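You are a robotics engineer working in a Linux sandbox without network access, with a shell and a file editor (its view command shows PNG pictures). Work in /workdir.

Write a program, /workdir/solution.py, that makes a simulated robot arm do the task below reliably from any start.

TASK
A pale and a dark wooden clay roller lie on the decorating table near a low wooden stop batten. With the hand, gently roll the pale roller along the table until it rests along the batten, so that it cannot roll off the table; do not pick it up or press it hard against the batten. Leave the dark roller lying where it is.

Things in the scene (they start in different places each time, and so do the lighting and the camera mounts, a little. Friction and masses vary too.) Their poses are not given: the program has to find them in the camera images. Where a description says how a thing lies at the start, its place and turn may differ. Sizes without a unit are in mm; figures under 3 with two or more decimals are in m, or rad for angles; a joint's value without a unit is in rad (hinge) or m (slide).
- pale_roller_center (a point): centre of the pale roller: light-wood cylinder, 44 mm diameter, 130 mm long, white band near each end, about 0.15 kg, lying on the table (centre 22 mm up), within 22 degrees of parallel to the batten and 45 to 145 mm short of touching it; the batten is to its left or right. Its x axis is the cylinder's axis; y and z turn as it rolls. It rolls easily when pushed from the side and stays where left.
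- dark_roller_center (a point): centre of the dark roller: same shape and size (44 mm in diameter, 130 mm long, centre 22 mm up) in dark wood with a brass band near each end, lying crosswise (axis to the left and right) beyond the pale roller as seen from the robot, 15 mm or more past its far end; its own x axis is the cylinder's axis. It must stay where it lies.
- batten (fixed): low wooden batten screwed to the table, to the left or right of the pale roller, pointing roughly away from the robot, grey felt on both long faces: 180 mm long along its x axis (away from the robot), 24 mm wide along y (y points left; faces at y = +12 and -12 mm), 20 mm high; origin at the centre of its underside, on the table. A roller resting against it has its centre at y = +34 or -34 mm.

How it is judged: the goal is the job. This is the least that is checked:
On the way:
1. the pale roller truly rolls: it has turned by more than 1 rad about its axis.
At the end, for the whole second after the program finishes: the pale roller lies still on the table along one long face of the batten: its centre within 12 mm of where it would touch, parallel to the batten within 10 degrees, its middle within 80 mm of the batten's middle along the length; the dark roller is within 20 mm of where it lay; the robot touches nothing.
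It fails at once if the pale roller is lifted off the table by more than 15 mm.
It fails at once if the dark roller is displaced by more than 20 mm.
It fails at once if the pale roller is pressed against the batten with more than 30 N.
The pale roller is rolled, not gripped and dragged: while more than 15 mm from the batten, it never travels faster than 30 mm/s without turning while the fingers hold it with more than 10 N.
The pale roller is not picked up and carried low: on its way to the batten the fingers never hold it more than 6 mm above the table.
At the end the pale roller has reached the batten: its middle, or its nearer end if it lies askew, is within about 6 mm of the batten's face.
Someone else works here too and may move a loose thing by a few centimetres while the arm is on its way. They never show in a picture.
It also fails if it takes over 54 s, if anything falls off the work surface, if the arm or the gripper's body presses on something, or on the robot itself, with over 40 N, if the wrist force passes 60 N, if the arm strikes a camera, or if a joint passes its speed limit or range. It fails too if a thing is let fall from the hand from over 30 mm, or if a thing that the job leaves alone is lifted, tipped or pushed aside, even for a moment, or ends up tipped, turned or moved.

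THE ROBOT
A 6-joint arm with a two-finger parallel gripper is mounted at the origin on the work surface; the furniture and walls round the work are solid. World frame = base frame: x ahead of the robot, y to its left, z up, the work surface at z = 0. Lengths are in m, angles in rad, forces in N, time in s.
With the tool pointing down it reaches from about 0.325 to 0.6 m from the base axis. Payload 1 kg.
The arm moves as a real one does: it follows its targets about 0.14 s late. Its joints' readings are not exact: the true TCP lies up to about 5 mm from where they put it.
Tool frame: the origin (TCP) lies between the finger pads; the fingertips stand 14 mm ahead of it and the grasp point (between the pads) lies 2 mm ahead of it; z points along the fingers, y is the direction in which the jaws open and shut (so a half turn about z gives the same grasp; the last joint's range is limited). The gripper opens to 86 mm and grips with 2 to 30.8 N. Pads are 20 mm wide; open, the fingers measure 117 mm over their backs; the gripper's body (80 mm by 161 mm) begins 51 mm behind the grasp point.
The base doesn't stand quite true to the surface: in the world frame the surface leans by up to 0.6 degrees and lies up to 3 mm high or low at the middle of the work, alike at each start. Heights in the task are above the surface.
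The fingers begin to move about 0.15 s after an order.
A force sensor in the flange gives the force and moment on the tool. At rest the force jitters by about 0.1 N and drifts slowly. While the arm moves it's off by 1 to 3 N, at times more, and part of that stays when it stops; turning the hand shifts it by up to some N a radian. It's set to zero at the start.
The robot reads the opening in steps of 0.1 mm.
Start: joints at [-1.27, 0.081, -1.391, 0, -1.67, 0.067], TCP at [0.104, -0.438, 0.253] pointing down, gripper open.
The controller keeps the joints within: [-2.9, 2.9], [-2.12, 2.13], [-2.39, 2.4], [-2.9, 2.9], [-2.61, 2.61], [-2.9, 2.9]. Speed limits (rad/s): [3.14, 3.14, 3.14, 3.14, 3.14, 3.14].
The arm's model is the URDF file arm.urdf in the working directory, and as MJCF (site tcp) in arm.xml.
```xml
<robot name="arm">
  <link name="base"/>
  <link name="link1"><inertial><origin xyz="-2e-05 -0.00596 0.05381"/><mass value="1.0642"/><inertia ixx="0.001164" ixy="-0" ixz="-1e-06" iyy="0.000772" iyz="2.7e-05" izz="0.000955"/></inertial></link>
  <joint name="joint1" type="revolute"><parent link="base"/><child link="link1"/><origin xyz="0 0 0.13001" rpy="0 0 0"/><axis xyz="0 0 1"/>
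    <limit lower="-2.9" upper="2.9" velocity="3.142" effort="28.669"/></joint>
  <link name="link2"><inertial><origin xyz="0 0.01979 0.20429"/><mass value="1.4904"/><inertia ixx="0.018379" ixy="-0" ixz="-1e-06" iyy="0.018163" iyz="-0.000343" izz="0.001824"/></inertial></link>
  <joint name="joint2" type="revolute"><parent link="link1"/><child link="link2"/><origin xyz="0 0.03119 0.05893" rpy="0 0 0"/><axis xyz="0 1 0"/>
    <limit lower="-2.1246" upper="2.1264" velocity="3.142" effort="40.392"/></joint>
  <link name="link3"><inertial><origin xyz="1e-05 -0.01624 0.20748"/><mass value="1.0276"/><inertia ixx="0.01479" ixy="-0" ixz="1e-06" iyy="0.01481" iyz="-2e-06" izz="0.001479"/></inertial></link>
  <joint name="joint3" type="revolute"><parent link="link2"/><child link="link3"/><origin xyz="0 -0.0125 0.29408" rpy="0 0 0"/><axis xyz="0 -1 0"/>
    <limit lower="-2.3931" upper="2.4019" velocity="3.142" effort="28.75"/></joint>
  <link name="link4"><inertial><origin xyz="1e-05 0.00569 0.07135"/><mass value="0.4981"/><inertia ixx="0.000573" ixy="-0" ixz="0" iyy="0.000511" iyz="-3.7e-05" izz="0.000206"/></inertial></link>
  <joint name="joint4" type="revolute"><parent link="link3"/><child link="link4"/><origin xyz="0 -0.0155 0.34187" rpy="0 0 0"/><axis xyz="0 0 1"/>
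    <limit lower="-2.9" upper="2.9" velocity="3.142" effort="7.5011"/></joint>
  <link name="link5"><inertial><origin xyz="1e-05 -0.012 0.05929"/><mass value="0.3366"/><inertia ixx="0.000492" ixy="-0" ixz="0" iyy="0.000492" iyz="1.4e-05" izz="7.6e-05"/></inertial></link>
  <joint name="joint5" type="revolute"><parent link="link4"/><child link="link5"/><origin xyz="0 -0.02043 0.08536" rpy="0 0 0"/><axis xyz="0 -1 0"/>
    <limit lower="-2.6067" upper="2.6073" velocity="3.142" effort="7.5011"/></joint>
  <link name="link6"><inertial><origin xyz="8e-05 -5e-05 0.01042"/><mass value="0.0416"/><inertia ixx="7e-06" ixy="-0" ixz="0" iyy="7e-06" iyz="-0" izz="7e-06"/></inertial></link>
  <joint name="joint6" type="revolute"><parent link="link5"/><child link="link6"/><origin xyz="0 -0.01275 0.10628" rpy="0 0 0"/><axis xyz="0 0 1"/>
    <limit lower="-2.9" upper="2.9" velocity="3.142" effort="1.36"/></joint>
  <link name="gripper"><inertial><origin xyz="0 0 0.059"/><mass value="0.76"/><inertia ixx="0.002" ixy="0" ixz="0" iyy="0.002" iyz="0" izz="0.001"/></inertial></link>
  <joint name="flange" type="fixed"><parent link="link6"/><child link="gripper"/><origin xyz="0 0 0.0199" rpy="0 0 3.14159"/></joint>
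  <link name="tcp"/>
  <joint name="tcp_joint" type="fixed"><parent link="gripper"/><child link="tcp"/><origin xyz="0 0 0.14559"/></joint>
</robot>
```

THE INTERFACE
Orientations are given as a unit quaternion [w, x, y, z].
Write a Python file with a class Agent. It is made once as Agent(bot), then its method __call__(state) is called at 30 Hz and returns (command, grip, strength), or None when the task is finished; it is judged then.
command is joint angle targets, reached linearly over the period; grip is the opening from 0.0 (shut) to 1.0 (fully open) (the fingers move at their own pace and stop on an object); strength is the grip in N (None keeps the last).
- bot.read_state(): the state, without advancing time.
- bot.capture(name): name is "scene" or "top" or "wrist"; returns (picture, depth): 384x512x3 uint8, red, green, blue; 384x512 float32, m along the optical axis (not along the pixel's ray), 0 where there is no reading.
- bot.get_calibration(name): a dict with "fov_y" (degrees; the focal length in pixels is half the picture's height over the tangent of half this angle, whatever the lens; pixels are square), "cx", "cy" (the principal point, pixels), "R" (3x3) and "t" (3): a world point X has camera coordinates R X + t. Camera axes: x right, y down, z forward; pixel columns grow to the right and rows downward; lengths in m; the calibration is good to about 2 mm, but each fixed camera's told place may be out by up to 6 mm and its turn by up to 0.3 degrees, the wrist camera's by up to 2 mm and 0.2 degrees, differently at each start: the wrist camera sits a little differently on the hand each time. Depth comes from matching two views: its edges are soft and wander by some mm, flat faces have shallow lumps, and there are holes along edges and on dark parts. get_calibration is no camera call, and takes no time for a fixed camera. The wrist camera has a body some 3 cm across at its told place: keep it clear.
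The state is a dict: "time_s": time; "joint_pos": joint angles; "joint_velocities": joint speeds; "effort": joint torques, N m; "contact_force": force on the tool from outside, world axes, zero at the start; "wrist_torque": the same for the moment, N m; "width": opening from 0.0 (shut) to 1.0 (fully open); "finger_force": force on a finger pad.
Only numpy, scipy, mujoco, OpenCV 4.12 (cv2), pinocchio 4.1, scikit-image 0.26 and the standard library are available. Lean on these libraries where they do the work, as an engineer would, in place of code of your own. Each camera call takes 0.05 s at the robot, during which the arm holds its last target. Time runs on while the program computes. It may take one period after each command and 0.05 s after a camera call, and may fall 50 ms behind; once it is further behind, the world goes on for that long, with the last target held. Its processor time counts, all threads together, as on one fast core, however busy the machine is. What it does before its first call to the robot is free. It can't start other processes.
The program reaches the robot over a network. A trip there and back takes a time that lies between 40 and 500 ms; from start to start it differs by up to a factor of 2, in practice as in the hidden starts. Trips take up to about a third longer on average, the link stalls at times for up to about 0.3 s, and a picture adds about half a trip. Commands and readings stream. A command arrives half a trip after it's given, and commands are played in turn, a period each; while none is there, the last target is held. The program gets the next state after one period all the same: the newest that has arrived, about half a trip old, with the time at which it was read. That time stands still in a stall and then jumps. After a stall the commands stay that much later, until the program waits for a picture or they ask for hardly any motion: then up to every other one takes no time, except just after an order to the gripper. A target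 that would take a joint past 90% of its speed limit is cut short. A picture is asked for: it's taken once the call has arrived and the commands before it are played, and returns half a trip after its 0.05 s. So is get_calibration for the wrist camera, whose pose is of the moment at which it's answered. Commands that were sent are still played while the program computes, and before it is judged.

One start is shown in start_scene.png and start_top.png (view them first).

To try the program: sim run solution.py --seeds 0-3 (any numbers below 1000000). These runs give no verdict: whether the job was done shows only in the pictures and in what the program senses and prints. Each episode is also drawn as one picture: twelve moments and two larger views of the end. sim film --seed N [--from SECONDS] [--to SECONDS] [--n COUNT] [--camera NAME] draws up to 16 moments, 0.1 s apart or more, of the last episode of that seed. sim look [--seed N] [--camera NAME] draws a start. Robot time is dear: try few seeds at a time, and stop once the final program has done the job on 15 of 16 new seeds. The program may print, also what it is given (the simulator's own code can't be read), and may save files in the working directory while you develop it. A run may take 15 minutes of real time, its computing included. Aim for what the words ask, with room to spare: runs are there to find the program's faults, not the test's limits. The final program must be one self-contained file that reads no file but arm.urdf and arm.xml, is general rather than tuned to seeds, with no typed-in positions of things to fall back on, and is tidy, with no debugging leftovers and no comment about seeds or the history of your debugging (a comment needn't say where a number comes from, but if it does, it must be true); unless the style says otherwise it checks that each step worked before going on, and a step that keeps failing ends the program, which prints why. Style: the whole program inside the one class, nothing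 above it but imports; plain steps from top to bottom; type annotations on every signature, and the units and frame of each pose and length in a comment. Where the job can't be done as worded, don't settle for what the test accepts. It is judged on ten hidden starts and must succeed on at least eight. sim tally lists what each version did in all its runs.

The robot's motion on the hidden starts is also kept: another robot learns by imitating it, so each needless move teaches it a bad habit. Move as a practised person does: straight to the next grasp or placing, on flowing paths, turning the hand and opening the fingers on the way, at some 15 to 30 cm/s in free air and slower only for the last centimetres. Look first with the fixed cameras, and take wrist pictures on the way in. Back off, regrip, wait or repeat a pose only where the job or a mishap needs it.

View /workdir/start_scene.png

View /workdir/start_top.png

```bash
cd /workdir; ls -la; cat arm.xml; sim --help; sim run --help; nproc
```

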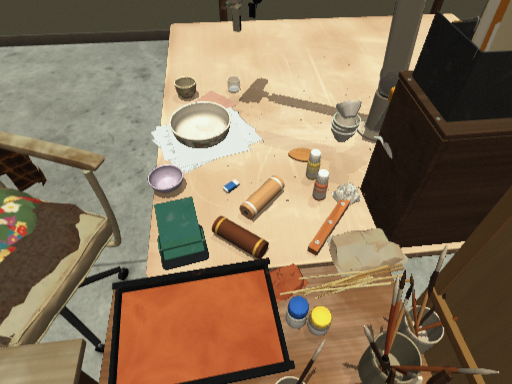

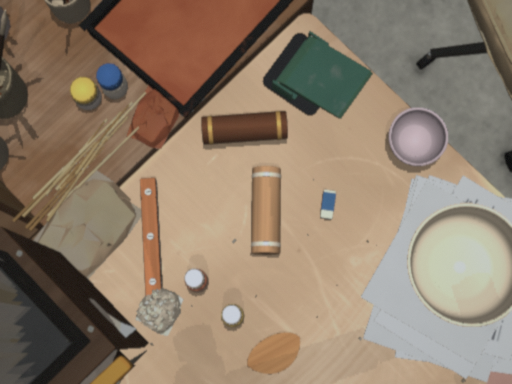

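```text
total 564
drwxr-xr-x  3 agent agent   4096 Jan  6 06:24 .
drwxr-xr-x 23 root  root    4096 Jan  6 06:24 ..
-rw-r--r--  1 agent agent   3023 Jan  1  1970 arm.urdf
-rw-r--r--  1 agent agent   2068 Jan  1  1970 arm.xml
drwxr-xr-x  2 agent agent   4096 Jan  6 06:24 pics
-rw-r--r--  1 agent agent 301298 Jan  1  1970 start_scene.png
-rw-r--r--  1 agent agent 252222 Jan  1  1970 start_top.png
<mujoco model="arm">
  <compiler angle="radian" eulerseq="XYZ"/>
  <worldbody>
    <body name="link1" pos="0 0 0.13001" euler="0 0 0">
      <joint name="joint1" axis="0 0 1" range="-2.9 2.9" armature="0.135"/>
      <inertial pos="-2e-05 -0.00596 0.05381" mass="1.0642" fullinertia="0.001164 0.000772 0.000955 -0 -1e-06 2.7e-05"/>
      <body name="link2" pos="0 0.03119 0.05893" euler="0 0 0">
        <joint name="joint2" axis="0 1 0" range="-2.1246 2.1264" armature="0.176"/>
        <inertial pos="0 0.01979 0.20429" mass="1.4904" fullinertia="0.018379 0.018163 0.001824 -0 -1e-06 -0.000343"/>
        <body name="link3" pos="0 -0.0125 0.29408" euler="0 0 0">
          <joint name="joint3" axis="0 -1 0" range="-2.3931 2.4019" armature="0.0885"/>
          <inertial pos="1e-05 -0.01624 0.20748" mass="1.0276" fullinertia="0.01479 0.01481 0.001479 -0 1e-06 -2e-06"/>
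          <body name="link4" pos="0 -0.0155 0.34187" euler="0 0 0">
            <joint name="joint4" axis="0 0 1" range="-2.9 2.9" armature="0.0162"/>
            <inertial pos="1e-05 0.00569 0.07135" mass="0.4981" fullinertia="0.000573 0.000511 0.000206 -0 0 -3.7e-05"/>
            <body name="link5" pos="0 -0.02043 0.08536" euler="0 0 0">
              <joint name="joint5" axis="0 -1 0" range="-2.6067 2.6073" armature="0.0158"/>
              <inertial pos="1e-05 -0.012 0.05929" mass="0.3366" fullinertia="0.000492 0.000492 7.6e-05 -0 0 1.4e-05"/>
              <body name="link6" pos="0 -0.01275 0.10628" euler="0 0 0">
                <joint name="joint6" axis="0 0 1" range="-2.9 2.9" armature="0.00152"/>
                <inertial pos="8e-05 -5e-05 0.01042" mass="0.0416" fullinertia="7e-06 7e-06 7e-06 -0 0 -0"/>
                <body name="gripper" pos="0 0 0.0199" euler="0 0 3.14159">
                  <inertial pos="0 0 0.059" mass="0.76" diaginertia="0.002 0.002 0.001"/>
                  <site name="tcp" pos="0 0 0.14559"/>
                </body>
              </body>
            </body>
          </body>
        </body>
      </body>
    </body>
  </worldbody>
</mujoco>usage: sim [-h] {run,look,film,tally} ...

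positional arguments:
  {run,look,film,tally}

options:
  -h, --help            show this help message and exit
usage: sim run [-h] [--seeds SEEDS] [--film] program

positional arguments:
  program

options:
  -h, --help     show this help message and exit
  --seeds SEEDS
  --film
4
```

```bash
cd /workdir; sim look --help; sim film --help; for s in 1 2 3 4 5 6; do sim look --seed $s; done; ls pics
```

```text
usage: sim look [-h] [--seed SEED] [--camera CAMERA]

options:
  -h, --help       show this help message and exit
  --seed SEED
  --camera CAMERA
usage: sim film [-h] [--seed SEED] [--from START] [--to STOP] [--n N]
                [--camera CAMERA]

options:
  -h, --help       show this help message and exit
  --seed SEED
  --from START
  --to STOP
  --n N
  --camera CAMERA
picture: /workdir/pics/look_1.png
picture: /workdir/pics/look_2.png
picture: /workdir/pics/look_3.png
picture: /workdir/pics/look_4.png
picture: /workdir/pics/look_5.png
picture: /workdir/pics/look_6.png
look_1.png
look_2.png
look_3.png
look_4.png
look_5.png
look_6.png
```

View /workdir/pics/look_1.png

View /workdir/pics/look_2.png

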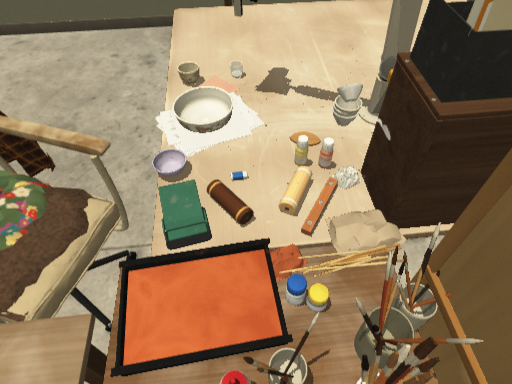

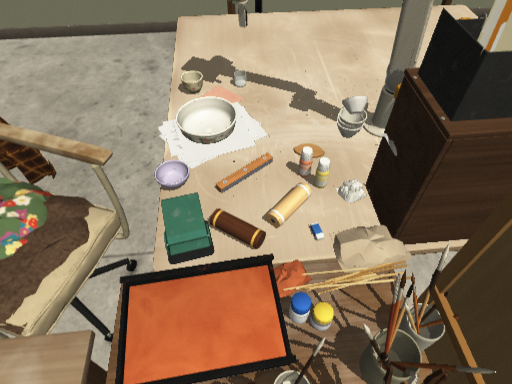

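```bash
cd /workdir; mkdir -p dev data; cat > dev/grab.py <<'E'
import numpy as np, pickle, os, time
class Agent:
    def __init__(s,bot):
        s.bot=bot
        d={}
        print(bot.read_state())
        for n in ['top','scene','wrist']:
            d[n]=bot.capture(n)+(bot.get_calibration(n),)
            print(n,bot.read_state()['time_s'])
        d['state']=bot.read_state()
        k=len(os.listdir('/workdir/data'))
        pickle.dump(d,open(f'/workdir/data/g{k}.pkl','wb'))
        print(k)
    def __call__(s,st): return None
E
sim run dev/grab.py --seeds 0-7; ls data
```

```text
seed 0: ran (2.89 s)
  peaks (forces smoothed over 0.04 s; joint_speed as a share of its limit): {'wrist_N': 0.06, 'joint_speed': 0.0}
  printed:
    {'time_s': 0.0, 'joint_pos': array([-1.2663041 ,  0.08113738, -1.39067357,  0.00404748, -1.6647525 ,
            0.06752618]), 'joint_velocities': array([ 1.38768263e-03, -5.45890861e-04, -3.74345962e-04,  2.74936196e-03,
            8.50815652e-05,  4.80919241e-03]), 'effort': array([-2.23987105e-02, -1.15905432e+01,  1.06075616e+01, -3.57854154e-01,
           -2.67005906e-02,  8.04326056e-03]), 'contact_force': array([0., 0., 0.]), 'wrist_torque': array([-8.97813769e-05, -1.26325266e-03,  7.64154669e-04]), 'finger_force': 0.0, 'width': 1.0001275214467888}
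    top 0.2667
    scene 0.7167
    wrist 1.4417
    3
seed 1: ran (2.7 s)
  peaks (forces smoothed over 0.04 s; joint_speed as a share of its limit): {'wrist_N': 0.06, 'joint_speed': 0.0}
  printed:
    {'time_s': 0.0, 'joint_pos': array([-1.26628665,  0.08115338, -1.39069791,  0.00403011, -1.66474757,
            0.06757234]), 'joint_velocities': array([ 0.00080819, -0.00013739, -0.00025075,  0.00306325,  0.00169763,
            0.00554038]), 'effort': array([-1.80213481e-02, -1.16170131e+01,  1.06175523e+01, -3.54856409e-01,
           -4.39452561e-03,  1.87666014e-02]), 'contact_force': array([0., 0., 0.]), 'wrist_torque': array([0.01464182, 0.00976065, 0.0055172 ]), 'finger_force': 0.0, 'width': 1.0001275214467888}
    top 0.2667
    scene 0.7
    wrist 1.2917
    0
seed 2: ran (2.68 s)
  peaks (forces smoothed over 0.04 s; joint_speed as a share of its limit): {'wrist_N': 0.06, 'joint_speed': 0.0}
  printed:
    {'time_s': 0.0, 'joint_pos': array([-1.26626316,  0.08115398, -1.39068669,  0.00404585, -1.66476656,
            0.06758634]), 'joint_velocities': array([ 0.00070369, -0.00066059,  0.00099774,  0.00340048,  0.00129158,
            0.00419301]), 'effort': array([ -0.02232619, -11.63480644,  10.60677275,  -0.35825656,
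            -0.02486896,  -0.01457158]), 'contact_force': array([0., 0., 0.]), 'wrist_torque': array([-0.00022477,  0.00212714,  0.00160406]), 'finger_force': 0.0, 'width': 1.0001275214467888}
    top 0.2833
    scene 0.6667
    wrist 1.2667
    2
seed 3: ran (3.0 s)
  peaks (forces smoothed over 0.04 s; joint_speed as a share of its limit): {'wrist_N': 0.06, 'joint_speed': 0.0}
  printed:
    {'time_s': 0.0, 'joint_pos': array([-1.26628008,  0.08115084, -1.39070412,  0.00404387, -1.66472409,
            0.06756314]), 'joint_velocities': array([0.00056568, 0.00013359, 0.00055655, 0.00356729, 0.00061827,
           0.0043898 ]), 'effort': array([-3.92210328e-02, -1.16647010e+01,  1.06022252e+01, -3.35610089e-01,
           -1.53435035e-02, -2.92583020e-03]), 'contact_force': array([0., 0., 0.]), 'wrist_torque': array([-0.01152669,  0.0018054 ,  0.00878709]), 'finger_force': 0.0, 'width': 1.0001275214467888}
    top 0.325
    scene 0.8
    wrist 1.575
    1
seed 4: ran (2.84 s)
  peaks (forces smoothed over 0.04 s; joint_speed as a share of its limit): {'wrist_N': 0.06, 'joint_speed': 0.0}
  printed:
    {'time_s': 0.0, 'joint_pos': array([-1.26628253,  0.08115411, -1.39069161,  0.00405786, -1.66474393,
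            0.06756195]), 'joint_velocities': array([ 8.77050239e-04, -8.66744197e-05,  2.26486657e-04,  2.72407365e-03,
            3.97040095e-04,  5.00852807e-03]), 'effort': array([-2.58465240e-02, -1.16504684e+01,  1.06021347e+01, -3.50251643e-01,
           -4.29213725e-02, -1.10771919e-02]), 'contact_force': array([0., 0., 0.]), 'wrist_torque': array([ 0.00204475, -0.00382435,  0.0178961 ]), 'finger_force': 0.0, 'width': 1.0001275214467888}
    top 0.325
    scene 0.7167
    wrist 1.425
    5
seed 5: ran (3.15 s)
  peaks (forces smoothed over 0.04 s; joint_speed as a share of its limit): {'wrist_N': 0.06, 'joint_speed': 0.0}
  printed:
    {'time_s': 0.0, 'joint_pos': array([-1.26627877,  0.08113561, -1.39069615,  0.00401725, -1.66474062,
            0.06754002]), 'joint_velocities': array([1.19634443e-03, 5.99288753e-04, 5.62979966e-05, 2.35018922e-03,
           1.04208548e-03, 4.79601667e-03]), 'effort': array([-2.38498580e-02, -1.16874648e+01,  1.05819164e+01, -3.40947838e-01,
           -4.83391361e-02,  9.36667420e-03]), 'contact_force': array([0., 0., 0.]), 'wrist_torque': array([-0.01722304, -0.00605753, -0.00146937]), 'finger_force': 0.0, 'width': 1.0001275214467888}
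    top 0.45
    scene 0.9333
    wrist 1.7167
    6
seed 6: ran (2.72 s)
  peaks (forces smoothed over 0.04 s; joint_speed as a share of its limit): {'wrist_N': 0.06, 'joint_speed': 0.0}
  printed:
    {'time_s': 0.0, 'joint_pos': array([-1.26630567,  0.08113274, -1.39069678,  0.00403638, -1.66477236,
            0.06758332]), 'joint_velocities': array([0.00051562, 0.00043738, 0.00052658, 0.00265791, 0.00051535,
           0.00507105]), 'effort': array([-3.21234282e-02, -1.16525990e+01,  1.06054372e+01, -3.31335014e-01,
           -5.55041378e-03,  8.99520881e-03]), 'contact_force': array([0., 0., 0.]), 'wrist_torque': array([ 0.00213026, -0.01152593,  0.00794755]), 'finger_force': 0.0, 'width': 1.0001275214467888}
    top 0.2917
    scene 0.6583
    wrist 1.3
    4
seed 7: ran (3.02 s)
  peaks (forces smoothed over 0.04 s; joint_speed as a share of its limit): {'wrist_N': 0.06, 'joint_speed': 0.0}
  printed:
    {'time_s': 0.0, 'joint_pos': array([-1.26629927,  0.08115471, -1.3907005 ,  0.00401055, -1.66474379,
            0.06754567]), 'joint_velocities': array([ 0.00063447, -0.00025346,  0.00050912,  0.0031736 ,  0.00147867,
            0.0043248 ]), 'effort': array([ -0.02637067, -11.62984031,  10.58907595,  -0.31208431,
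            -0.04033612,  -0.02810323]), 'contact_force': array([0., 0., 0.]), 'wrist_torque': array([ 0.01358244, -0.00473427, -0.01254072]), 'finger_force': 0.0, 'width': 1.0001275214467888}
    top 0.3333
    scene 0.85
    wrist 1.575
    7
8 run
g0.pkl
g1.pkl
g2.pkl
g3.pkl
g4.pkl
g5.pkl
g6.pkl
g7.pkl
```

```bash
cd /workdir; cd data; for p in 3:0 0:1 2:2 1:3 5:4 6:5 4:6 7:7; do mv g${p%:*}.pkl s${p#*:}.pkl; done; cd ..; cat > dev/v.py <<'E'
import pickle,numpy as np,cv2
np.set_printoptions(precision=4,suppress=True)
def cloud(d,c):
    f=192/np.tan(np.radians(c['fov_y'])/2)
    v,u=np.mgrid[:384,:512]
    P=np.stack([(u-c['cx'])/f*d,(v-c['cy'])/f*d,d],-1)
    return (P-c['t'])@np.array(c['R'])
if __name__=='__main__':
  rows=[];hs=[]
  for s in range(8):
    D=pickle.load(open(f'data/s{s}.pkl','rb'))
    if s<2:
      for n in ['top','scene','wrist']:
        c=D[n][2];print(n,c,-np.array(c['R']).T@c['t'])
    im,d,c=D['top'];P=cloud(d,c)
    h=cv2.applyColorMap(np.clip((P[...,2]+.01)/.08*255,0,255).astype('u1'),cv2.COLORMAP_TURBO);h[d==0]=0
    rows.append(im[...,::-1]);hs.append(h)
  for k in range(2):
    cv2.imwrite(f'pics/t{k}.png',np.vstack([np.hstack(rows[4*k:4*k+4]),np.hstack(hs[4*k:4*k+4])]))
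  cv2.imwrite('pics/w.png',np.hstack([D['wrist'][0][...,::-1],cv2.applyColorMap(np.clip(D['wrist'][1]/.4*255,0,255).astype('u1'),cv2.COLORMAP_TURBO)]))
E
python dev/v.py
```

View /workdir/pics/t0.png

View /workdir/pics/t1.png

View /workdir/pics/w.png

```text
top {'fov_y': 24.170864446694214, 'cx': 245.48250081438084, 'cy': 192.2571603136516, 'R': array([[ 0.0026, -1.    , -0.0043],
       [-0.9825, -0.0017, -0.1863],
       [ 0.1863,  0.0047, -0.9825]]), 't': array([-0.0608,  0.4985,  1.2709])} [ 0.2531 -0.0659  1.3412]
scene {'fov_y': 57.33098731833426, 'cx': 260.57212164529886, 'cy': 193.92170286231618, 'R': array([[-0.5949,  0.8037, -0.0071],
       [ 0.6157,  0.45  , -0.6468],
       [-0.5167, -0.3892, -0.7626]]), 't': array([ 0.3484, -0.2155,  1.0964])} [0.9065 0.2437 0.6992]
wrist {'fov_y': 70.3811854105781, 'cx': 263.78617040943027, 'cy': 189.38732179445614, 'R': array([[-0.9715, -0.2368, -0.0054],
       [-0.2273,  0.9257,  0.3022],
       [-0.0666,  0.2948, -0.9532]]), 't': array([-0.0192,  0.3926,  0.5207])} [ 0.1052 -0.5215  0.3776]
top {'fov_y': 24.170864446694214, 'cx': 245.48250081438084, 'cy': 192.2571603136516, 'R': array([[-0.0191, -0.9998, -0.003 ],
       [-0.9866,  0.0193, -0.1621],
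       [ 0.1622, -0.0001, -0.9868]]), 't': array([-0.0676,  0.4677,  1.278 ])} [ 0.2529 -0.0765  1.3367]
scene {'fov_y': 57.33098731833426, 'cx': 260.57212164529886, 'cy': 193.92170286231618, 'R': array([[-0.6239,  0.7815,  0.0048],
       [ 0.6116,  0.492 , -0.6196],
       [-0.4866, -0.3836, -0.7849]]), 't': array([ 0.3675, -0.2582,  1.1005])} [0.9226 0.262  0.702 ]
wrist {'fov_y': 70.3811854105781, 'cx': 263.78617040943027, 'cy': 189.38732179445614, 'R': array([[-0.9715, -0.2368, -0.0053],
       [-0.2273,  0.9257,  0.3022],
       [-0.0666,  0.2948, -0.9532]]), 't': array([-0.0192,  0.3926,  0.5207])} [ 0.1052 -0.5215  0.3776]
```

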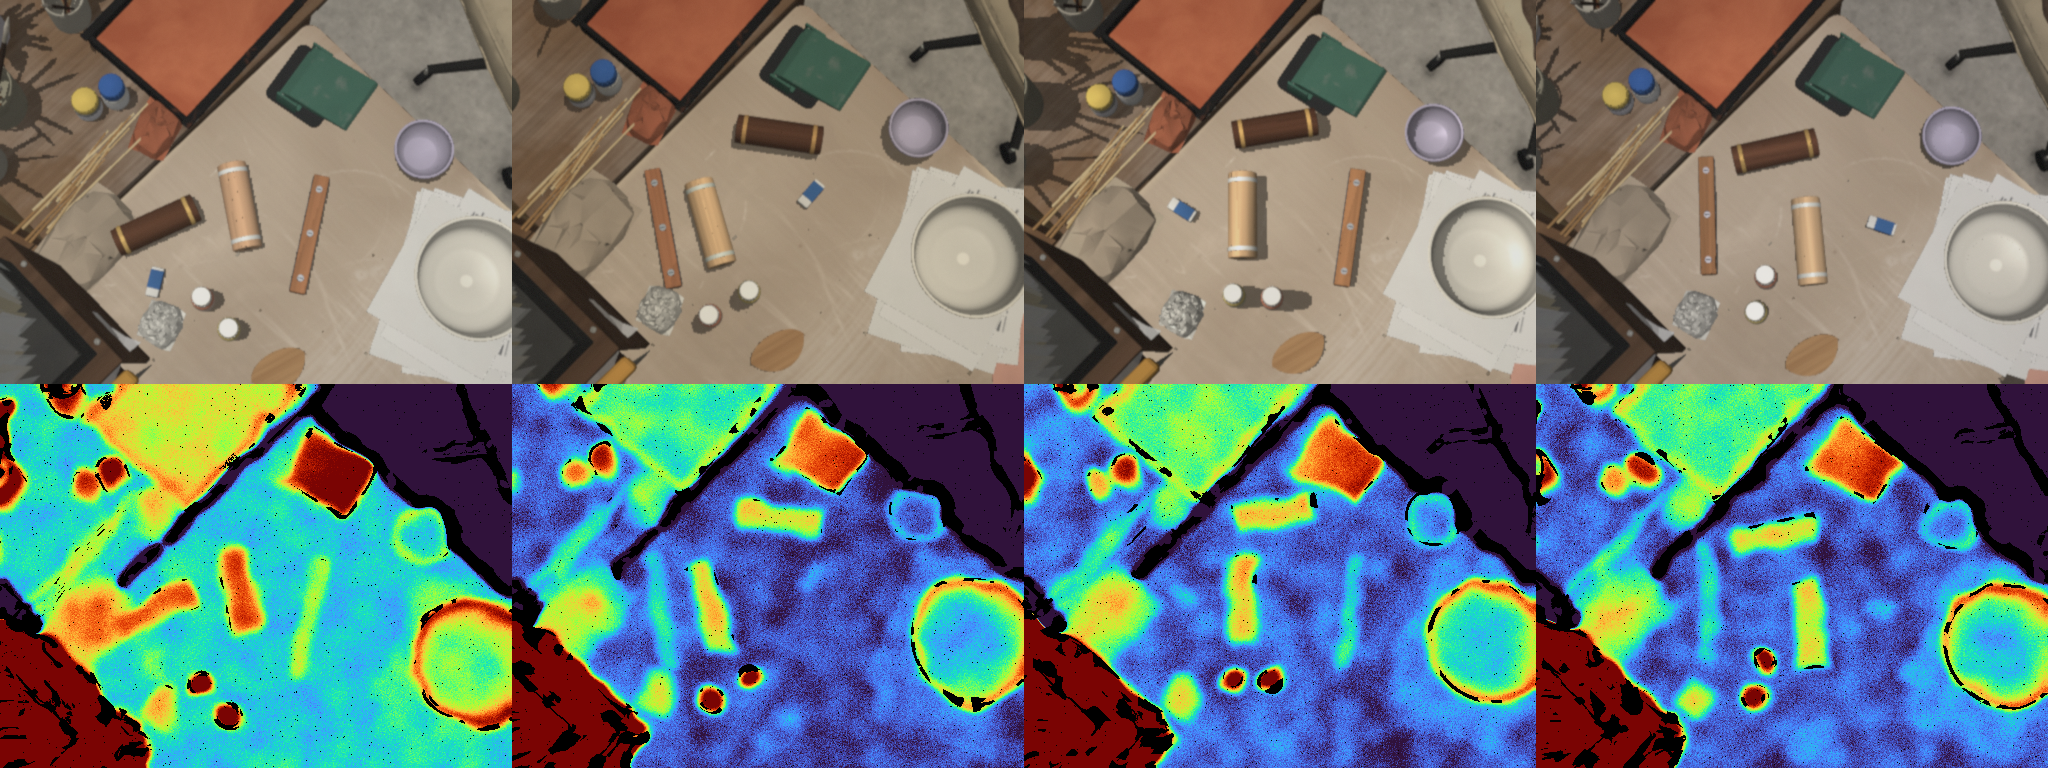

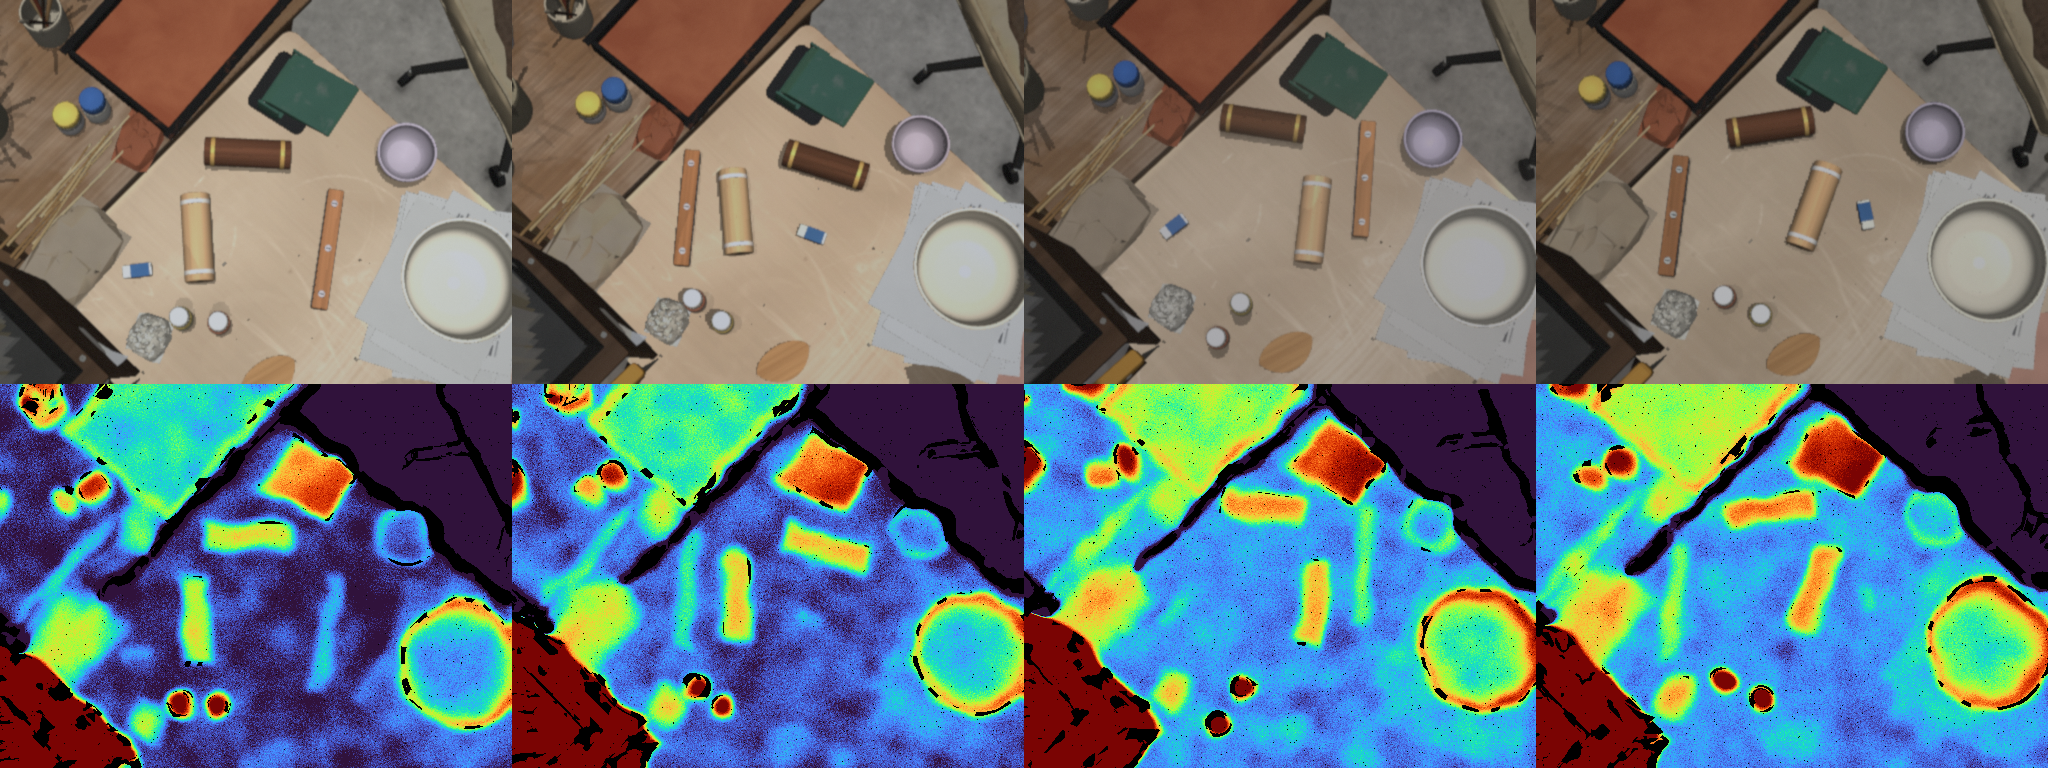

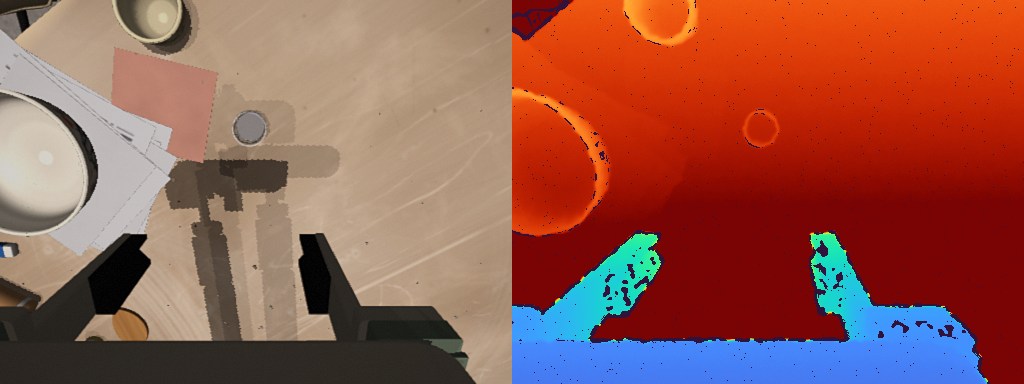

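```bash
cd /workdir; time (for s in $(seq 8 47); do sim look --seed $s --camera top >/dev/null; done); ls pics | head -60; python -c "
import cv2,glob
print(cv2.imread(sorted(glob.glob('pics/look_10*'))[0]).shape)"
```

```text
look_1.png
look_10.png
look_11.png
look_12.png
look_13.png
look_14.png
look_15.png
look_16.png
look_17.png
look_18.png
look_19.png
look_2.png
look_20.png
look_21.png
look_22.png
look_23.png
look_24.png
look_25.png
look_26.png
look_27.png
look_28.png
look_29.png
look_3.png
look_30.png
look_31.png
look_32.png
look_33.png
look_34.png
look_35.png
look_36.png
look_37.png
look_38.png
look_39.png
look_4.png
look_40.png
look_41.png
look_42.png
look_43.png
look_44.png
look_45.png
look_46.png
look_5.png
look_6.png
look_7.png
look_8.png
look_9.png
t0.png
t1.png
w.png
(384, 512, 3)

real	1m24.760s
user	0m1.040s
sys	0m0.250s
```

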